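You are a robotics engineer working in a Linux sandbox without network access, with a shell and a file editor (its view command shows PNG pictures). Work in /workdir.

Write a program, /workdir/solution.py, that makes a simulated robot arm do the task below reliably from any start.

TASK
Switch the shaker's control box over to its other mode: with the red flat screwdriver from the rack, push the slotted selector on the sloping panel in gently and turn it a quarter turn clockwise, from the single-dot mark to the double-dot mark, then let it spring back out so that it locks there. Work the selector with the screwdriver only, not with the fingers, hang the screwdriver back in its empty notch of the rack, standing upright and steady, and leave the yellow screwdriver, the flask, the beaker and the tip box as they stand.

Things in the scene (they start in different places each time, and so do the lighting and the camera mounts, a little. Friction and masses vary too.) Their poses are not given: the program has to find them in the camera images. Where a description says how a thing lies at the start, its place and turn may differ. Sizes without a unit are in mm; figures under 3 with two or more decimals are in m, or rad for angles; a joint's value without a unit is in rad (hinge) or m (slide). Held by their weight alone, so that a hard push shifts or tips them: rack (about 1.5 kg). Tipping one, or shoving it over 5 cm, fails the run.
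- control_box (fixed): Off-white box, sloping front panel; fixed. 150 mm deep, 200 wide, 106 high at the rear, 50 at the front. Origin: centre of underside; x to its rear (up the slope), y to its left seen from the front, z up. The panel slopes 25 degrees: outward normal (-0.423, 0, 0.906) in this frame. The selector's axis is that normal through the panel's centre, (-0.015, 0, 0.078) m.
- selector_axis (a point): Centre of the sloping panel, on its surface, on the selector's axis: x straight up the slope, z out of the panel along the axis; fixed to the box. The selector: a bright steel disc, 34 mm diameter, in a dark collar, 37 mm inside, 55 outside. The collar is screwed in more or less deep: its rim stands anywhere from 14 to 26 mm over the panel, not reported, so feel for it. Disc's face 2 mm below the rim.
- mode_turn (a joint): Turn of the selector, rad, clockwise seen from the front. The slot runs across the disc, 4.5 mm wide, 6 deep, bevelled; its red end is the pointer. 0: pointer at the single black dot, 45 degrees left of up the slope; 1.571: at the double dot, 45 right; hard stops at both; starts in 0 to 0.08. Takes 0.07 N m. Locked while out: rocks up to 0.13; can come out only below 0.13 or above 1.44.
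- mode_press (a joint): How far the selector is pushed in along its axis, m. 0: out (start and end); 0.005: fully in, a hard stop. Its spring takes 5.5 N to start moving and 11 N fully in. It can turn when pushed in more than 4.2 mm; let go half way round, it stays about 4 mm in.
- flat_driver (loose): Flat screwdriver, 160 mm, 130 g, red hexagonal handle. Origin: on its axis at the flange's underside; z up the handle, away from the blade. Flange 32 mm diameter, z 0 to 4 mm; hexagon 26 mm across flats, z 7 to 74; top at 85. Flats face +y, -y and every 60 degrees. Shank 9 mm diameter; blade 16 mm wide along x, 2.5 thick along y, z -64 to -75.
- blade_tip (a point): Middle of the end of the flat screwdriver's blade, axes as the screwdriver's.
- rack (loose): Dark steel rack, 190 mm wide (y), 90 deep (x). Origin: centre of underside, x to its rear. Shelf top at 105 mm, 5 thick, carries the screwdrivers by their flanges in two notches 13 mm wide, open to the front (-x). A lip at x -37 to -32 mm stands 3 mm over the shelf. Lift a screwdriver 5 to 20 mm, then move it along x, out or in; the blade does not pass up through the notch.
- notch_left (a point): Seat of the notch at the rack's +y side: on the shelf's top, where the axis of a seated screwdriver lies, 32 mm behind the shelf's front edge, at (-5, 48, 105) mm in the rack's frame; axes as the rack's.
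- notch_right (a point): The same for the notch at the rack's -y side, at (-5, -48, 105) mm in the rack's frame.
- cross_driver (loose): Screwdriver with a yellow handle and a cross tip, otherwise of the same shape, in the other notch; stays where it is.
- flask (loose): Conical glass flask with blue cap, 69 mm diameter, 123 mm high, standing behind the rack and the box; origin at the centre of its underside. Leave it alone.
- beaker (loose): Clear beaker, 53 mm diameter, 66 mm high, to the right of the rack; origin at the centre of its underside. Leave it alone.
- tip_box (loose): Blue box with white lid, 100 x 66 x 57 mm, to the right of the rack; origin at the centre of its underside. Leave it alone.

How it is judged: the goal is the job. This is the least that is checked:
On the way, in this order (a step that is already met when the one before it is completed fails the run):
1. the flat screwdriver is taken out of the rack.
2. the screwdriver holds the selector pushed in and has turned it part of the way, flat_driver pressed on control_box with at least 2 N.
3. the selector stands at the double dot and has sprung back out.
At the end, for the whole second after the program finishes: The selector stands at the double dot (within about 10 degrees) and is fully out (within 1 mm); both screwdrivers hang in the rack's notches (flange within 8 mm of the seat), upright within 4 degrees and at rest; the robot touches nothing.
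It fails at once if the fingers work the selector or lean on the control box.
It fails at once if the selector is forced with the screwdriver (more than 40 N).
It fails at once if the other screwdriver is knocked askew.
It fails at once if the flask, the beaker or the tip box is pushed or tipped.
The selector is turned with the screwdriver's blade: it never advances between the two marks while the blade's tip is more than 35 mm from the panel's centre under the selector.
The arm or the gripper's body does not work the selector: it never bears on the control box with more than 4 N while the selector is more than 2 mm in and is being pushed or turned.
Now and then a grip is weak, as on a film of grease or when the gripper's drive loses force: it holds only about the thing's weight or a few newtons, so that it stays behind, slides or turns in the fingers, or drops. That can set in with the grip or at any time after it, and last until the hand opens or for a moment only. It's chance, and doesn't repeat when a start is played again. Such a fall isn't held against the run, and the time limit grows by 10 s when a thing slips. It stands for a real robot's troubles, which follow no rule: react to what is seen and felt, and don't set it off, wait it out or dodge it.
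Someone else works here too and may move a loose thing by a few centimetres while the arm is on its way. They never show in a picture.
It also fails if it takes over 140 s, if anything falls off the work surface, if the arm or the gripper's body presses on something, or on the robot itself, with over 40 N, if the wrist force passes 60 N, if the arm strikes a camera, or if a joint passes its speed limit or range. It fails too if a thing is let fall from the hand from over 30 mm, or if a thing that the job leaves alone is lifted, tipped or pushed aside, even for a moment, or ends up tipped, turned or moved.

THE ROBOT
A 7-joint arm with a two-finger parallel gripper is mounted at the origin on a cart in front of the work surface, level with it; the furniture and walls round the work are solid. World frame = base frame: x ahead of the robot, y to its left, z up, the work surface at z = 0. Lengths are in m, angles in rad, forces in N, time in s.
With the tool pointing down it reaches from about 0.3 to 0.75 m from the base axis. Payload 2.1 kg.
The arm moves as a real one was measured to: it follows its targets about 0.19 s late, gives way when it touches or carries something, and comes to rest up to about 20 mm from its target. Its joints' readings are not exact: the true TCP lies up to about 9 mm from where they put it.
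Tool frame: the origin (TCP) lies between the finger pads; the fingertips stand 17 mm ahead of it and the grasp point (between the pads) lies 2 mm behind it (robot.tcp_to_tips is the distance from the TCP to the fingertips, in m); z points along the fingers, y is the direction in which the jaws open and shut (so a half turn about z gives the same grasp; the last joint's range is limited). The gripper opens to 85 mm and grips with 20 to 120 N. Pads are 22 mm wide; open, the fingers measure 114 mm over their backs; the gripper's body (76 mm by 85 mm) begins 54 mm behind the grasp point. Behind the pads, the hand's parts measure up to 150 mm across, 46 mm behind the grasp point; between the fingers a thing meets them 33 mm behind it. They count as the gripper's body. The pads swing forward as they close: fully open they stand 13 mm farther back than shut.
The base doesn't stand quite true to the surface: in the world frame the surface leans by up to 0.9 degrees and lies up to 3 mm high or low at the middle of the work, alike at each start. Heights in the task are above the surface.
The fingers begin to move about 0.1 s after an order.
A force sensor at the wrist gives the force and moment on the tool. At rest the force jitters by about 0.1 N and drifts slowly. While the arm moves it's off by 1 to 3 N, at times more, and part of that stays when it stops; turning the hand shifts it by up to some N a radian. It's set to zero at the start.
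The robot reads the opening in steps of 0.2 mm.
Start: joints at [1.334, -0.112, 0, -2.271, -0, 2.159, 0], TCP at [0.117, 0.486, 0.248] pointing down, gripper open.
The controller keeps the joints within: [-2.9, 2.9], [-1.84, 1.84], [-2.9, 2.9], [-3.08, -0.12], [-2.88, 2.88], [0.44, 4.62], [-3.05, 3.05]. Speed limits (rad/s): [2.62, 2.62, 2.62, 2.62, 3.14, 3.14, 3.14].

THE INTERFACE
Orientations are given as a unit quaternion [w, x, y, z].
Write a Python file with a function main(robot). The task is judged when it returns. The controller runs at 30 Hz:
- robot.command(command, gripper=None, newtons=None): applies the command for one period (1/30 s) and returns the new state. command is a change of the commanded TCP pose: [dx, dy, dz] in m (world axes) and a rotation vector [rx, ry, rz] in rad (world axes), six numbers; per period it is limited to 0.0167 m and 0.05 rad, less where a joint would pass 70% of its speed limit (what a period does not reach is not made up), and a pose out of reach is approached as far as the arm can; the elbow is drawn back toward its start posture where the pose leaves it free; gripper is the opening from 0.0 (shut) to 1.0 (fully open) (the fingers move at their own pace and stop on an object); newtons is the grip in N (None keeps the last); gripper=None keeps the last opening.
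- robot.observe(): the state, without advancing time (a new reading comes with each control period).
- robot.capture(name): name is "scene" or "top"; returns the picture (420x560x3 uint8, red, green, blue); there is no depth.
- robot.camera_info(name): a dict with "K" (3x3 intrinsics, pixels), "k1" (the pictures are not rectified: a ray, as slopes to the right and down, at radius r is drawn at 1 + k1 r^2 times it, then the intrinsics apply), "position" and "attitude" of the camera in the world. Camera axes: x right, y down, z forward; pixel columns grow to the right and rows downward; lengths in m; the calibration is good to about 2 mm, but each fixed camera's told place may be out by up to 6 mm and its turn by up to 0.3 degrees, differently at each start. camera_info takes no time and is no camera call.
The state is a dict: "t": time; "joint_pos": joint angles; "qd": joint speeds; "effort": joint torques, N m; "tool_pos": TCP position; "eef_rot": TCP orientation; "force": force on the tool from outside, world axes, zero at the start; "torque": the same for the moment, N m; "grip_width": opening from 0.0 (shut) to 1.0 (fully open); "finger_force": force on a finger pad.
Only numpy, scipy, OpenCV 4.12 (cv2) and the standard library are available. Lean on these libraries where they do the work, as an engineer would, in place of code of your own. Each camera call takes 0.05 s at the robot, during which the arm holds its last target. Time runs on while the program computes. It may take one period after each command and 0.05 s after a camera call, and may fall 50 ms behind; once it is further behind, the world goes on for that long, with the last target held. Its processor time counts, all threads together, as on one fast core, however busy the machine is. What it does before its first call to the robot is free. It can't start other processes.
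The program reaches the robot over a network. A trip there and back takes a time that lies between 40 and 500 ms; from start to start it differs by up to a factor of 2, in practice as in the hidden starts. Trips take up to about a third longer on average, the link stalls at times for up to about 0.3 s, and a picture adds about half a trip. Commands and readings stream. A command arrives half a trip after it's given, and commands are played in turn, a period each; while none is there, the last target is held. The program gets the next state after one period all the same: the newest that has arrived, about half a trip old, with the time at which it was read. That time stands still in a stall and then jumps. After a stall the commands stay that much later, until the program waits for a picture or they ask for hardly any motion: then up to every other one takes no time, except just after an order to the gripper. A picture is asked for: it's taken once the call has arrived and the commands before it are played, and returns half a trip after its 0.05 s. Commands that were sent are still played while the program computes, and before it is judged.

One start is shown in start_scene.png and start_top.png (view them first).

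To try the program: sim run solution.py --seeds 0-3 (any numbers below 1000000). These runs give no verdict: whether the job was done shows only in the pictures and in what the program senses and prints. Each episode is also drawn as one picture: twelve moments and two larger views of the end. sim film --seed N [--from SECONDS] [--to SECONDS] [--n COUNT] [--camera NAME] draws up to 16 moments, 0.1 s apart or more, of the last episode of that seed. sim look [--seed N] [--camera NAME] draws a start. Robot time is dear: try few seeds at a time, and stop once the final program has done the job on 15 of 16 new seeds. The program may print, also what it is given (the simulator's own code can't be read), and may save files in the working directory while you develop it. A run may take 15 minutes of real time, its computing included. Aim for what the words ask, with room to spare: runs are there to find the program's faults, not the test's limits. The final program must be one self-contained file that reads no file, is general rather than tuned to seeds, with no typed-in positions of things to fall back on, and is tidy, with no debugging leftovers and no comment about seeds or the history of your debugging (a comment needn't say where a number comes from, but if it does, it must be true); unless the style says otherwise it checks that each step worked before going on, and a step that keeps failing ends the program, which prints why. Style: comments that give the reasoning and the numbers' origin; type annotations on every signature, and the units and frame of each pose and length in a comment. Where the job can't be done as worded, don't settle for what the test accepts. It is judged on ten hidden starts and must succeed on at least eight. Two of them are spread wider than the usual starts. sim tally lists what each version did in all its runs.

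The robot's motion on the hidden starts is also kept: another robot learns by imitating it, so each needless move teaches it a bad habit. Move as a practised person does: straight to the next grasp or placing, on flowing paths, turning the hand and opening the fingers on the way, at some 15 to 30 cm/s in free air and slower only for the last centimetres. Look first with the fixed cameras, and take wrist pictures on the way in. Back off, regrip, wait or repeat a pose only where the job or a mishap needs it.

View /workdir/start_scene.png

View /workdir/start_top.png

```bash
cd /workdir; ls -la; sim --help; sim run --help; sim look --help; sim film --help; nproc; python3 -c "import sys,numpy,scipy,cv2;print(sys.version,numpy.__version__,scipy.__version__,cv2.__version__)"
```

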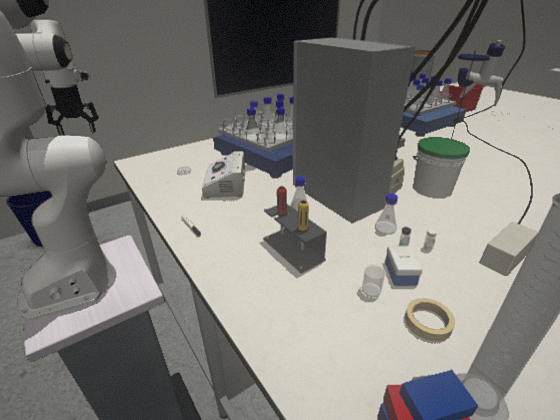

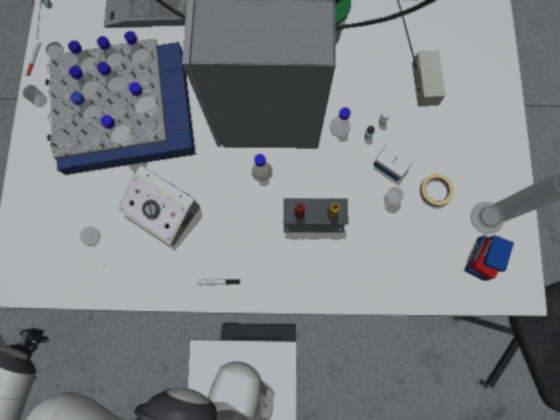

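```text
total 656
drwxr-xr-x  3 agent agent   4096 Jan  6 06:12 .
drwxr-xr-x 23 root  root    4096 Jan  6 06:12 ..
drwxr-xr-x  2 agent agent   4096 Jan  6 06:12 pics
-rw-r--r--  1 agent agent 406982 Jan  1  1970 start_scene.png
-rw-r--r--  1 agent agent 246342 Jan  1  1970 start_top.png
usage: sim [-h] {run,look,film,tally} ...

positional arguments:
  {run,look,film,tally}

options:
  -h, --help            show this help message and exit
usage: sim run [-h] [--seeds SEEDS] [--film] program

positional arguments:
  program

options:
  -h, --help     show this help message and exit
  --seeds SEEDS
  --film
usage: sim look [-h] [--seed SEED] [--camera CAMERA]

options:
  -h, --help       show this help message and exit
  --seed SEED
  --camera CAMERA
usage: sim film [-h] [--seed SEED] [--from START] [--to STOP] [--n N]
                [--camera CAMERA]

options:
  -h, --help       show this help message and exit
  --seed SEED
  --from START
  --to STOP
  --n N
  --camera CAMERA
4
3.13.15 (main, Aug  5 2026, 12:25:43) [GCC 15.3.0] 2.3.5 1.16.1 4.12.0
```

```bash
cd /workdir; mkdir -p dev data; cat > dev/grab.py <<'E'
import numpy as np, cv2, pickle, time, os, glob
def main(robot):
    s=robot.observe(); print(s); print([a for a in dir(robot) if not a.startswith('_')], robot.tcp_to_tips)
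    d={}
    for n in ('scene','top'):
        d[n+'_info']=robot.camera_info(n); print(n,d[n+'_info'])
        d[n]=[robot.capture(n) for _ in range(3)]
        print(robot.observe()['t'])
    k=len(glob.glob('data/g_*.pkl'))
    pickle.dump(d,open('data/g_%03d.pkl'%k,'wb'))
    print(k)
E
time sim run dev/grab.py --seeds 0-1; ls pics data; sim look --seed 2; sim tally
```

```text
seed 0: ran (5.32 s)
  peaks (forces smoothed over 0.04 s; joint_speed as a share of its limit): {'wrist_N': 0.03, 'joint_speed': 0.0}
  printed:
    {'t': 0.0, 'joint_pos': array([ 1.33398362e+00, -1.07185453e-01,  3.12986945e-05, -2.27031921e+00,
           -1.46788285e-07,  2.15917294e+00,  3.06420555e-05]), 'qd': array([-1.92785471e-03, -6.08417463e-04, -1.38420596e-03,  8.85376884e-06,
            1.04939111e-03,  2.86833571e-03,  6.85885031e-04]), 'effort': array([ 5.53160839e-02, -2.75028167e+01,  1.98869707e-02,  2.31105073e+01,
            6.60562228e-01,  2.46954800e+00,  3.31246263e-02]), 'tool_pos': array([0.11724515, 0.48587166, 0.24632317]), 'eef_rot': array([ 0.00122654,  0.78568445,  0.6186243 , -0.00155487]), 'force': array([0., 0., 0.]), 'torque': array([-0.00145145, -0.00093885, -0.00218321]), 'finger_force': 0.0, 'grip_width': 0.9993559718969554}
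    ['PlanningError', 'camera_info', 'capture', 'command', 'observe', 'tcp_to_tips'] 0.017
    scene {'K': array([[332.52955681,   0.        , 280.33918354],
           [  0.        , 332.52955681, 210.05229676],
           [  0.        ,   0.        ,   1.        ]]), 'k1': -0.013185461806581355, 'position': array([ 0.05780433, -0.84221905,  0.59154635]), 'attitude': array([-0.4790706 ,  0.83052443, -0.25263818,  0.12997876])}
    1.8333
    top {'K': array([[442.82689507,   0.        , 284.78147741],
           [  0.        , 442.82689507, 208.43380067],
           [  0.        ,   0.        ,   1.        ]]), 'k1': -0.051933160756720026, 'position': array([ 0.25074499, -0.08949746,  1.37138406]), 'attitude': array([ 0.0780397 , -0.7012938 ,  0.70434767, -0.07740263])}
    3.7583
    0
seed 1: ran (5.03 s)
  peaks (forces smoothed over 0.04 s; joint_speed as a share of its limit): {'wrist_N': 0.03, 'joint_speed': 0.0}
  printed:
    {'t': 0.0, 'joint_pos': array([ 1.33400332e+00, -1.07167403e-01,  3.83188761e-06, -2.27033881e+00,
            5.41688403e-06,  2.15922504e+00, -8.28708802e-06]), 'qd': array([-1.65156499e-03,  9.32595127e-05,  2.22053010e-03,  1.64337023e-03,
            1.28656007e-03,  1.43417634e-03,  1.22718696e-03]), 'effort': array([  0.06063412, -27.46324546,   0.0389103 ,  23.15761245,
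             0.69581177,   2.48474612,   0.03250505]), 'tool_pos': array([0.11724865, 0.48587508, 0.24630982]), 'eef_rot': array([ 0.00121907,  0.78567573,  0.6186354 , -0.00155156]), 'force': array([0., 0., 0.]), 'torque': array([ 0.00215441, -0.0049292 ,  0.00145835]), 'finger_force': 0.0, 'grip_width': 0.9993559718969554}
    ['PlanningError', 'camera_info', 'capture', 'command', 'observe', 'tcp_to_tips'] 0.017
    scene {'K': array([[332.52955681,   0.        , 280.33918354],
           [  0.        , 332.52955681, 210.05229676],
           [  0.        ,   0.        ,   1.        ]]), 'k1': -0.013185461806581355, 'position': array([ 0.07396436, -0.82384083,  0.59432586]), 'attitude': array([-0.47642491,  0.83203637, -0.24669587,  0.14098205])}
    1.7
    top {'K': array([[442.82689507,   0.        , 284.78147741],
           [  0.        , 442.82689507, 208.43380067],
           [  0.        ,   0.        ,   1.        ]]), 'k1': -0.051933160756720026, 'position': array([ 0.25053951, -0.10017713,  1.36687348]), 'attitude': array([ 0.06825869, -0.69702984,  0.71034481, -0.07000293])}
    3.5083
    1
2 run
data:
g_000.pkl
g_001.pkl

pics:
picture: /workdir/pics/look_1.png
version 1, dev/grab.py: 2 runs, on seeds 0-1; peak wrist force 0 N, highest fall 0 mm, largest shift of a thing to be left alone 0 mm
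The program as it stands hasn't run.

real	0m29.801s
user	0m0.044s
sys	0m0.009s
```

```bash
cd /workdir; cat > dev/zoom.py <<'E'
import pickle,cv2,numpy as np
rows=[]
for k in (0,1):
    d=pickle.load(open('data/g_%03d.pkl'%k,'rb'))
    a=d['scene'][0]; b=d['top'][0]
    print(np.std(d['top'][0].astype(float)-d['top'][1])/1.41,np.std(d['scene'][0].astype(float)-d['scene'][1])/1.41)
    A=cv2.resize(a[130:290,170:370],None,fx=5,fy=5,interpolation=cv2.INTER_CUBIC)
    B=cv2.resize(b[130:290,100:380],None,fx=5,fy=5,interpolation=cv2.INTER_CUBIC)
    cv2.imwrite('pics/z%d_s.png'%k,A[...,::-1]); cv2.imwrite('pics/z%d_t.png'%k,B[...,::-1])
E
python3 dev/zoom.py
```

View /workdir/pics/z0_s.png

View /workdir/pics/z0_t.png

View /workdir/pics/look_1.png

```text
0.49521626298512633 2.5402260850018488
0.5033610999735096 2.722667853809346
```

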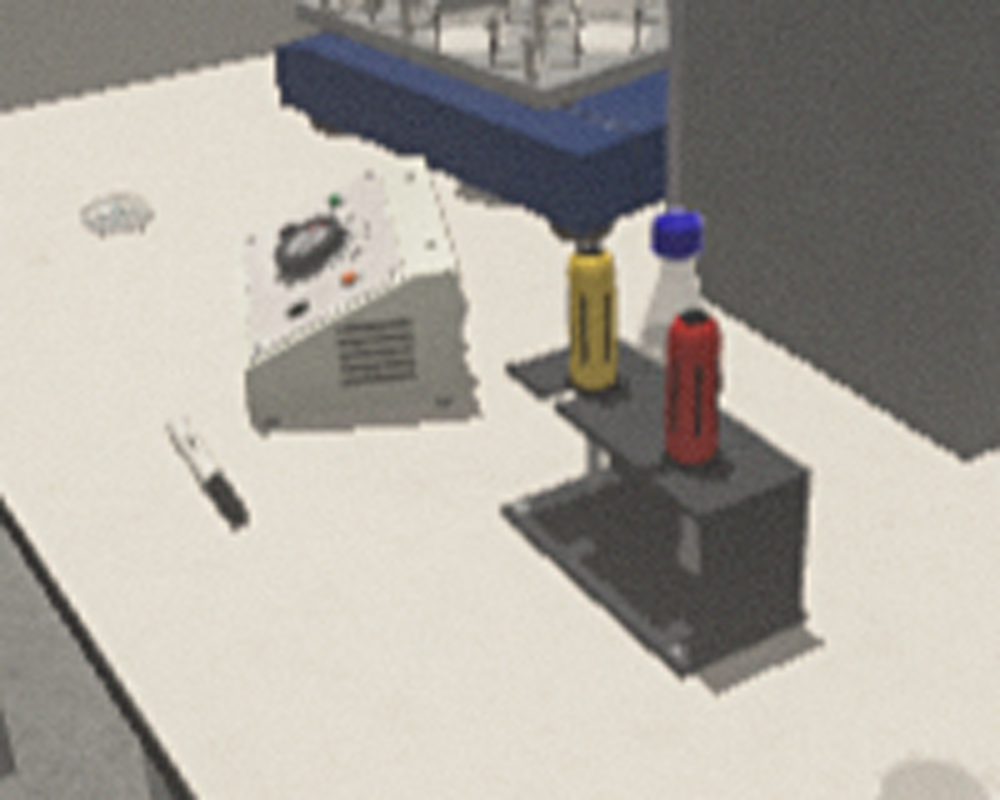

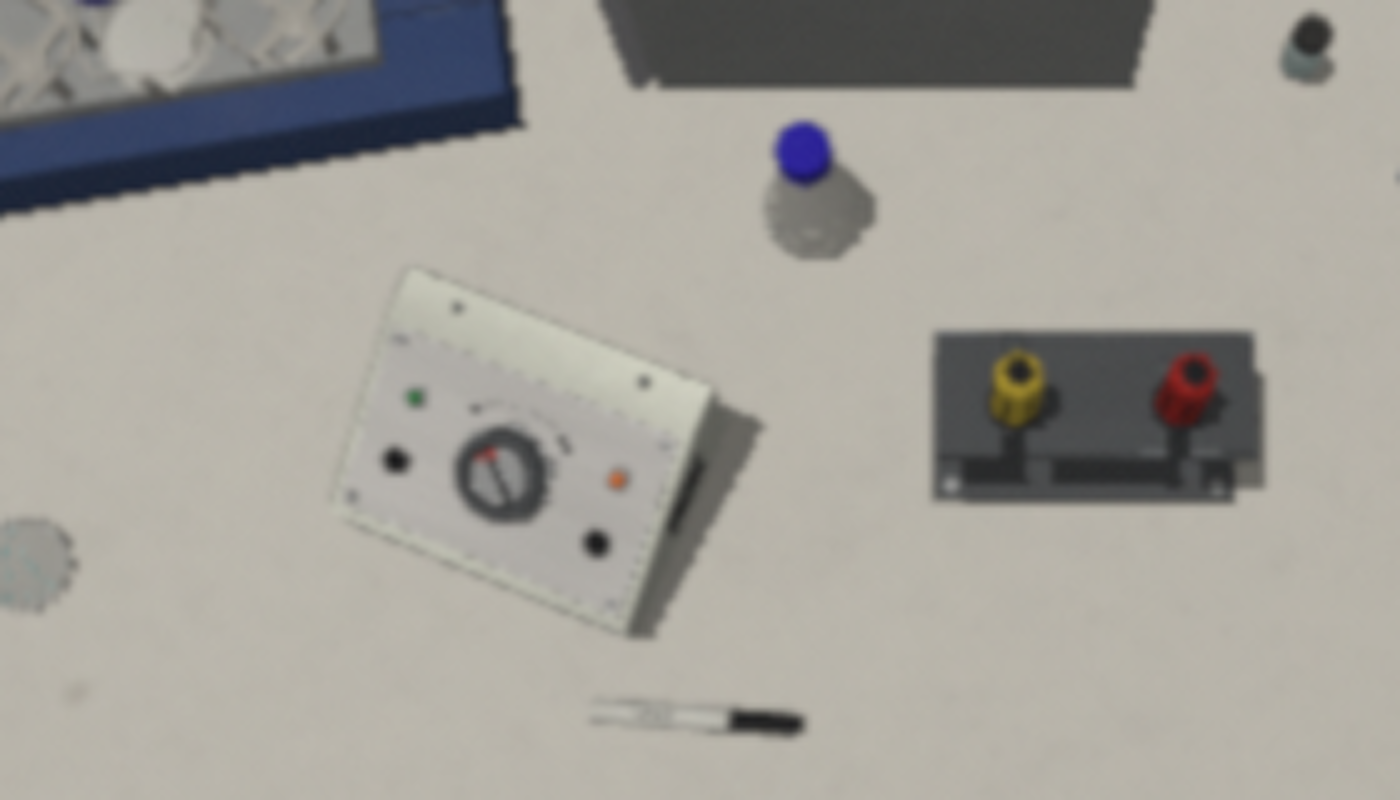

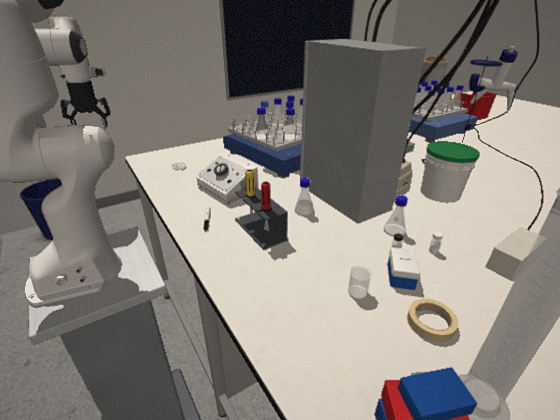

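```bash
cd /workdir; cat > dev/sysid.py <<'E'
import numpy as np, cv2, pickle, glob
from scipy.spatial.transform import Rotation as Rot
def R_of(q): return Rot.from_quat(np.roll(q,-1))
def main(robot):
    log=[];pics=[]
    s=robot.observe()
    st={'p':np.array(s['tool_pos']),'R':R_of(s['eef_rot'])}
    def step(p,R,g=None):
        d=np.r_[p-st['p'],(R*st['R'].inv()).as_rotvec()]
        s=robot.command(d,gripper=g); st['p']=p.copy(); st['R']=R
        log.append((p.copy(),R.as_quat(),s))
    def move(p,R,T,g=None,lin=False):
        p=np.array(p,float);p0,R0=st['p'].copy(),st['R']; rv=(R*R0.inv()).as_rotvec(); n=int(T*30)
        for i in range(1,n+1):
            u=i/n
            if not lin: u=u**3*(10-15*u+6*u*u)
            step(p0+u*(p-p0),Rot.from_rotvec(u*rv)*R0,g)
    def hold(T,g=None): move(st['p'],st['R'],T,g)
    def snap():
        for n in ('scene','top'):
            im=robot.capture(n); pics.append((n,im,robot.observe(),len(log)))
    def down(yaw,tilt=0,tyaw=0): return Rot.from_rotvec(tilt*np.array([np.sin(tyaw),-np.cos(tyaw),0]))*Rot.from_euler('z',yaw)*Rot.from_euler('x',np.pi)
    snap()
    move([0.42,0.25,0.30],down(0.8),2.0,0.65); hold(1); snap()
    move([0.45,0.0,0.26],down(0),1.8); hold(1); snap()
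    P=st['p'].copy()
    for ax in range(3):
        e=np.eye(3)[ax]
        move(P+0.03*e,st['R'],1.5,lin=True); hold(0.7); move(P,st['R'],1.5,lin=True); hold(0.7)
    move(P,down(1.2),1.5); hold(1); snap()
    move([0.42,0.22,0.28],down(1.2,0.436,-0.4),2,0.3); hold(1); snap()
    move([0.42,0.22,0.28],down(-0.4,0.436,-0.4),2.5); hold(1); snap()
    k=len(glob.glob('data/s_*.pkl'))
    pickle.dump(dict(log=log,pics=pics,info={n:robot.camera_info(n) for n in ('scene','top')}),open('data/s_%03d.pkl'%k,'wb'))
E
time sim run dev/sysid.py --seeds 2-3; ls pics; python3 -c "import matplotlib; print(matplotlib.__version__)"
```

```text
seed 2: ran (36.89 s)
  peaks (forces smoothed over 0.04 s; joint_speed as a share of its limit): {'wrist_N': 1.18, 'joint_speed': 0.45}
seed 3: ran (34.83 s)
  peaks (forces smoothed over 0.04 s; joint_speed as a share of its limit): {'wrist_N': 1.12, 'joint_speed': 0.45}
seed 2 drawn, picture: /workdir/pics/film_4_2.png
seed 3 drawn, picture: /workdir/pics/film_4_3.png
2 run
film_4_2.png
film_4_3.png
look_1.png
z0_s.png
z0_t.png
z1_s.png
z1_t.png

real	1m44.880s
user	0m0.051s
sys	0m0.005s
Traceback (most recent call last):
  File "<string>", line 1, in <module>
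    import matplotlib; print(matplotlib.__version__)
    ^^^^^^^^^^^^^^^^^
ModuleNotFoundError: No module named 'matplotlib'
```

```bash
cd /workdir; cat > dev/plot.py <<'E'
import numpy as np, cv2
COL=[(0,0,220),(0,160,0),(220,0,0),(0,160,200),(200,0,200),(160,160,0),(0,0,0)]
def plot(fn,panels,W=1500,H=220):
    out=[]
    for title,t,ys in panels:
        im=np.full((H,W,3),255,np.uint8); ys=np.asarray(ys,float); ys=ys[:,None] if ys.ndim==1 else ys
        t=np.asarray(t,float)
        lo,hi=np.nanmin(ys),np.nanmax(ys); pad=(hi-lo)*.05+1e-9; lo-=pad;hi+=pad
        X=lambda v:(60+(v-t[0])/(t[-1]-t[0])*(W-70)); Y=lambda v:(H-15-(v-lo)/(hi-lo)*(H-30))
        def ticks(a,b,n):
            s=10**np.floor(np.log10((b-a)/n)); s*=[m for m in(1,2,5,10) if (b-a)/(s*m)<=n][0]; return np.arange(np.ceil(a/s)*s,b,s)
        for v in ticks(lo,hi,9):
            cv2.line(im,(60,int(Y(v))),(W,int(Y(v))),(225,225,225) if abs(v)>1e-9 else (150,150,150)); cv2.putText(im,'%g'%round(v,6),(2,int(Y(v))+4),0,.4,(0,0,0))
        for v in ticks(t[0],t[-1],30):
            cv2.line(im,(int(X(v)),0),(int(X(v)),H-15),(225,225,225)); cv2.putText(im,'%g'%round(v,3),(int(X(v))-8,H-3),0,.4,(0,0,0))
        for j in range(ys.shape[1]):
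            ok=np.isfinite(ys[:,j]); cv2.polylines(im,[(np.c_[X(t),Y(ys[:,j])][ok]*16).astype(np.int32)],False,COL[j%7],1,cv2.LINE_AA,4)
        cv2.putText(im,title,(70,14),0,.5,(0,0,0)); out.append(im)
    cv2.imwrite(fn,np.vstack(out))
E
cat > dev/a1.py <<'E'
import pickle,numpy as np,cv2,sys
sys.path.insert(0,'dev'); from plot import plot
from scipy.spatial.transform import Rotation as Rot
k=int(sys.argv[1])
d=pickle.load(open('data/s_%03d.pkl'%k,'rb')); L=d['log']
t=np.array([l[2]['t'] for l in L]); pc=np.array([l[0] for l in L]); p=np.array([l[2]['tool_pos'] for l in L])
Rc=Rot.from_quat([l[1] for l in L]); R=Rot.from_quat([np.roll(l[2]['eef_rot'],-1) for l in L])
F=np.array([l[2]['force'] for l in L]);M=np.array([l[2]['torque'] for l in L])
n=np.arange(len(t))/30
sl=slice(170,580)
plot('pics/p.png',[('err mm',n,np.clip((p-pc)*1e3,-30,30)),('rot err deg',n,np.clip(np.degrees((R*Rc.inv()).as_rotvec()),-6,6)),('pos',n[sl],np.c_[p-pc[173],pc-pc[173]][sl]*1e3),('F',n,F),('M',n,M),('t-n',n,t-n)])
ims=[x[1] for x in d['pics']]
cv2.imwrite('pics/m.png',np.vstack([np.hstack(ims[i:i+3*2:2]) for i in (0,1,6,7)])[...,::-1])
E
python3 dev/a1.py 0
```

View /workdir/pics/p.png

View /workdir/pics/m.png

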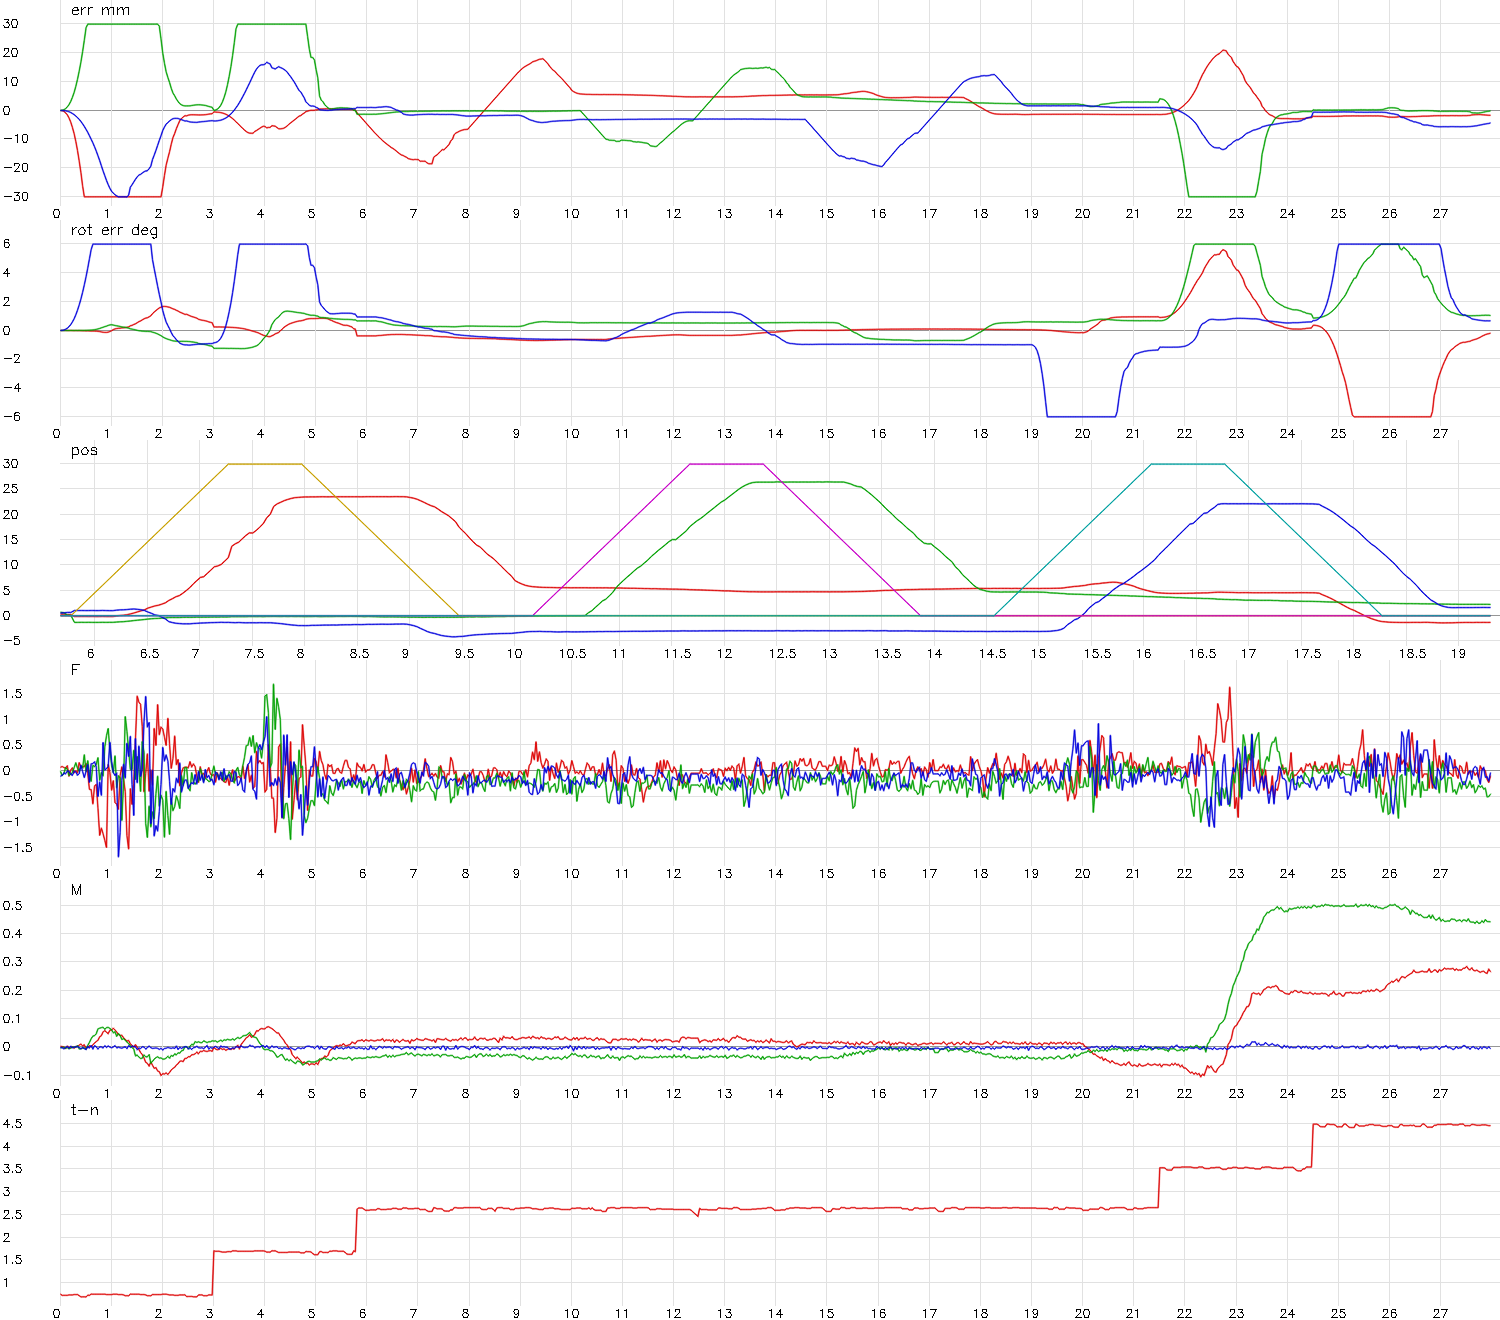

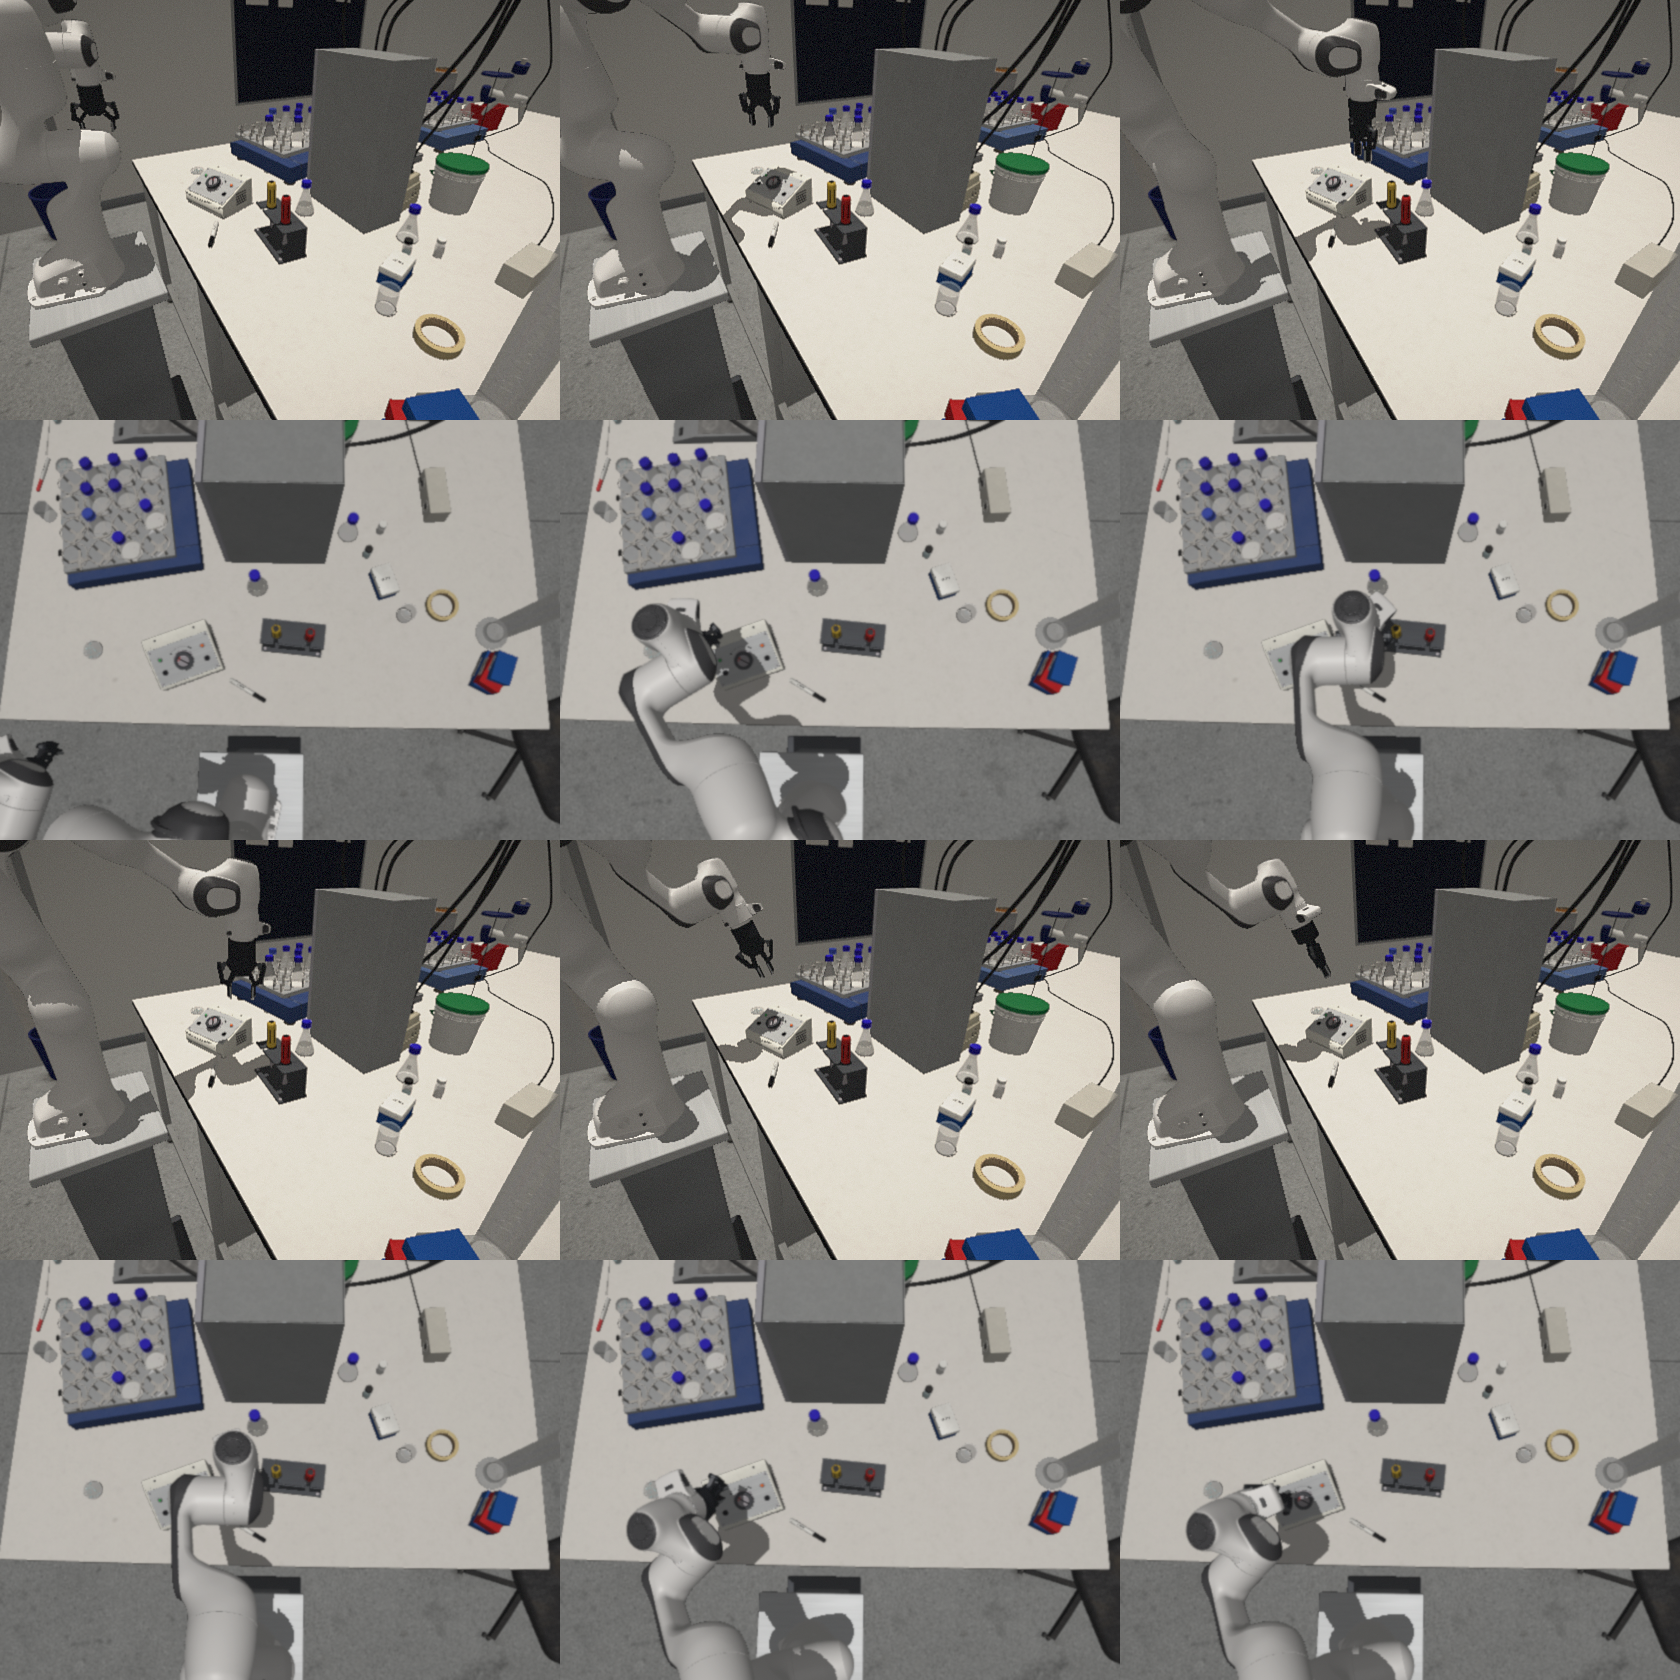

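```bash
cd /workdir; cat > dev/kin.py <<'E'
import numpy as np
from scipy.spatial.transform import Rotation as Rot
DH=[(0,0.333,0),(0,0,-np.pi/2),(0,0.316,np.pi/2),(0.0825,0,np.pi/2),(-0.0825,0.384,-np.pi/2),(0,0,np.pi/2),(0.088,0,np.pi/2)]
def frames(q):
    T=np.eye(4);out=[]
    for (a,d,al),th in zip(DH,q):
        ca,sa,c,s=np.cos(al),np.sin(al),np.cos(th),np.sin(th)
        T=T@np.array([[c,-s,0,a],[s*ca,c*ca,-sa,-sa*d],[s*sa,c*sa,ca,ca*d],[0,0,0,1]]); out.append(T)
    return out
E
cat > dev/a2.py <<'E'
import pickle,numpy as np,cv2,sys
sys.path.insert(0,'dev'); from kin import *
np.set_printoptions(precision=5,suppress=True,linewidth=150)
for k in (0,1):
  d=pickle.load(open('data/s_%03d.pkl'%k,'rb')); L=d['log']; print(d['info']['top']['position'])
  for l in L[::200]:
    s=l[2]; T=frames(s['joint_pos'])[-1]; 
    print(T[:3,:3].T@(s['tool_pos']-T[:3,3]), Rot.from_matrix(T[:3,:3].T@Rot.from_quat(np.roll(s['eef_rot'],-1)).as_matrix()).as_rotvec(), s['joint_pos'], s['grip_width'])
E
python3 dev/a2.py
```

```text
[ 0.25197 -0.10819  1.39065]
[-0.     -0.      0.2634] [ 0. -0.  0.] [ 1.334   -0.1072  -0.00001 -2.27033  0.00001  2.15921 -0.00002] 0.9993559718969554
[-0.     -0.      0.2634] [ 0. -0. -0.] [ 0.1884  -0.26658 -0.17935 -2.39873 -0.06108  2.12944  0.0385 ] 0.6490866510538641
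[-0.     -0.      0.2634] [ 0. -0. -0.] [ 0.06748 -0.24808 -0.00995 -2.39046 -0.00858  2.133    0.04369] 0.6490866510538641
[ 0.     -0.      0.2634] [ 0.  0. -0.] [ 0.0367  -0.27366 -0.0313  -2.40308 -0.00859  2.11926 -0.2427 ] 0.6490866510538641
[-0.     -0.      0.2634] [ 0. -0.  0.] [ 0.19245 -0.39089  0.41294 -2.5446  -0.30302  2.39023  0.8693 ] 0.3007962529274004
[ 0.23669 -0.10777  1.39567]
[-0.     -0.      0.2634] [0. 0. 0.] [ 1.33398 -0.10717  0.00001 -2.27034  0.00001  2.15922 -0.00001] 0.9993559718969554
[-0.     -0.      0.2634] [ 0. -0. -0.] [ 0.19537 -0.27042 -0.1862  -2.39877 -0.0638   2.12513  0.03851] 0.6490866510538641
[-0.     -0.      0.2634] [ 0. -0. -0.] [ 0.06803 -0.24801 -0.00878 -2.39042 -0.0086   2.133    0.04372] 0.6490866510538641
[-0.     -0.      0.2634] [ 0.  0. -0.] [ 0.0363  -0.27364 -0.03033 -2.40305 -0.00859  2.11923 -0.05945] 0.6490866510538641
[-0.     -0.      0.2634] [ 0. -0.  0.] [ 0.21433 -0.3909   0.39158 -2.54462 -0.31404  2.38732  0.6472 ] 0.3007962529274004
```

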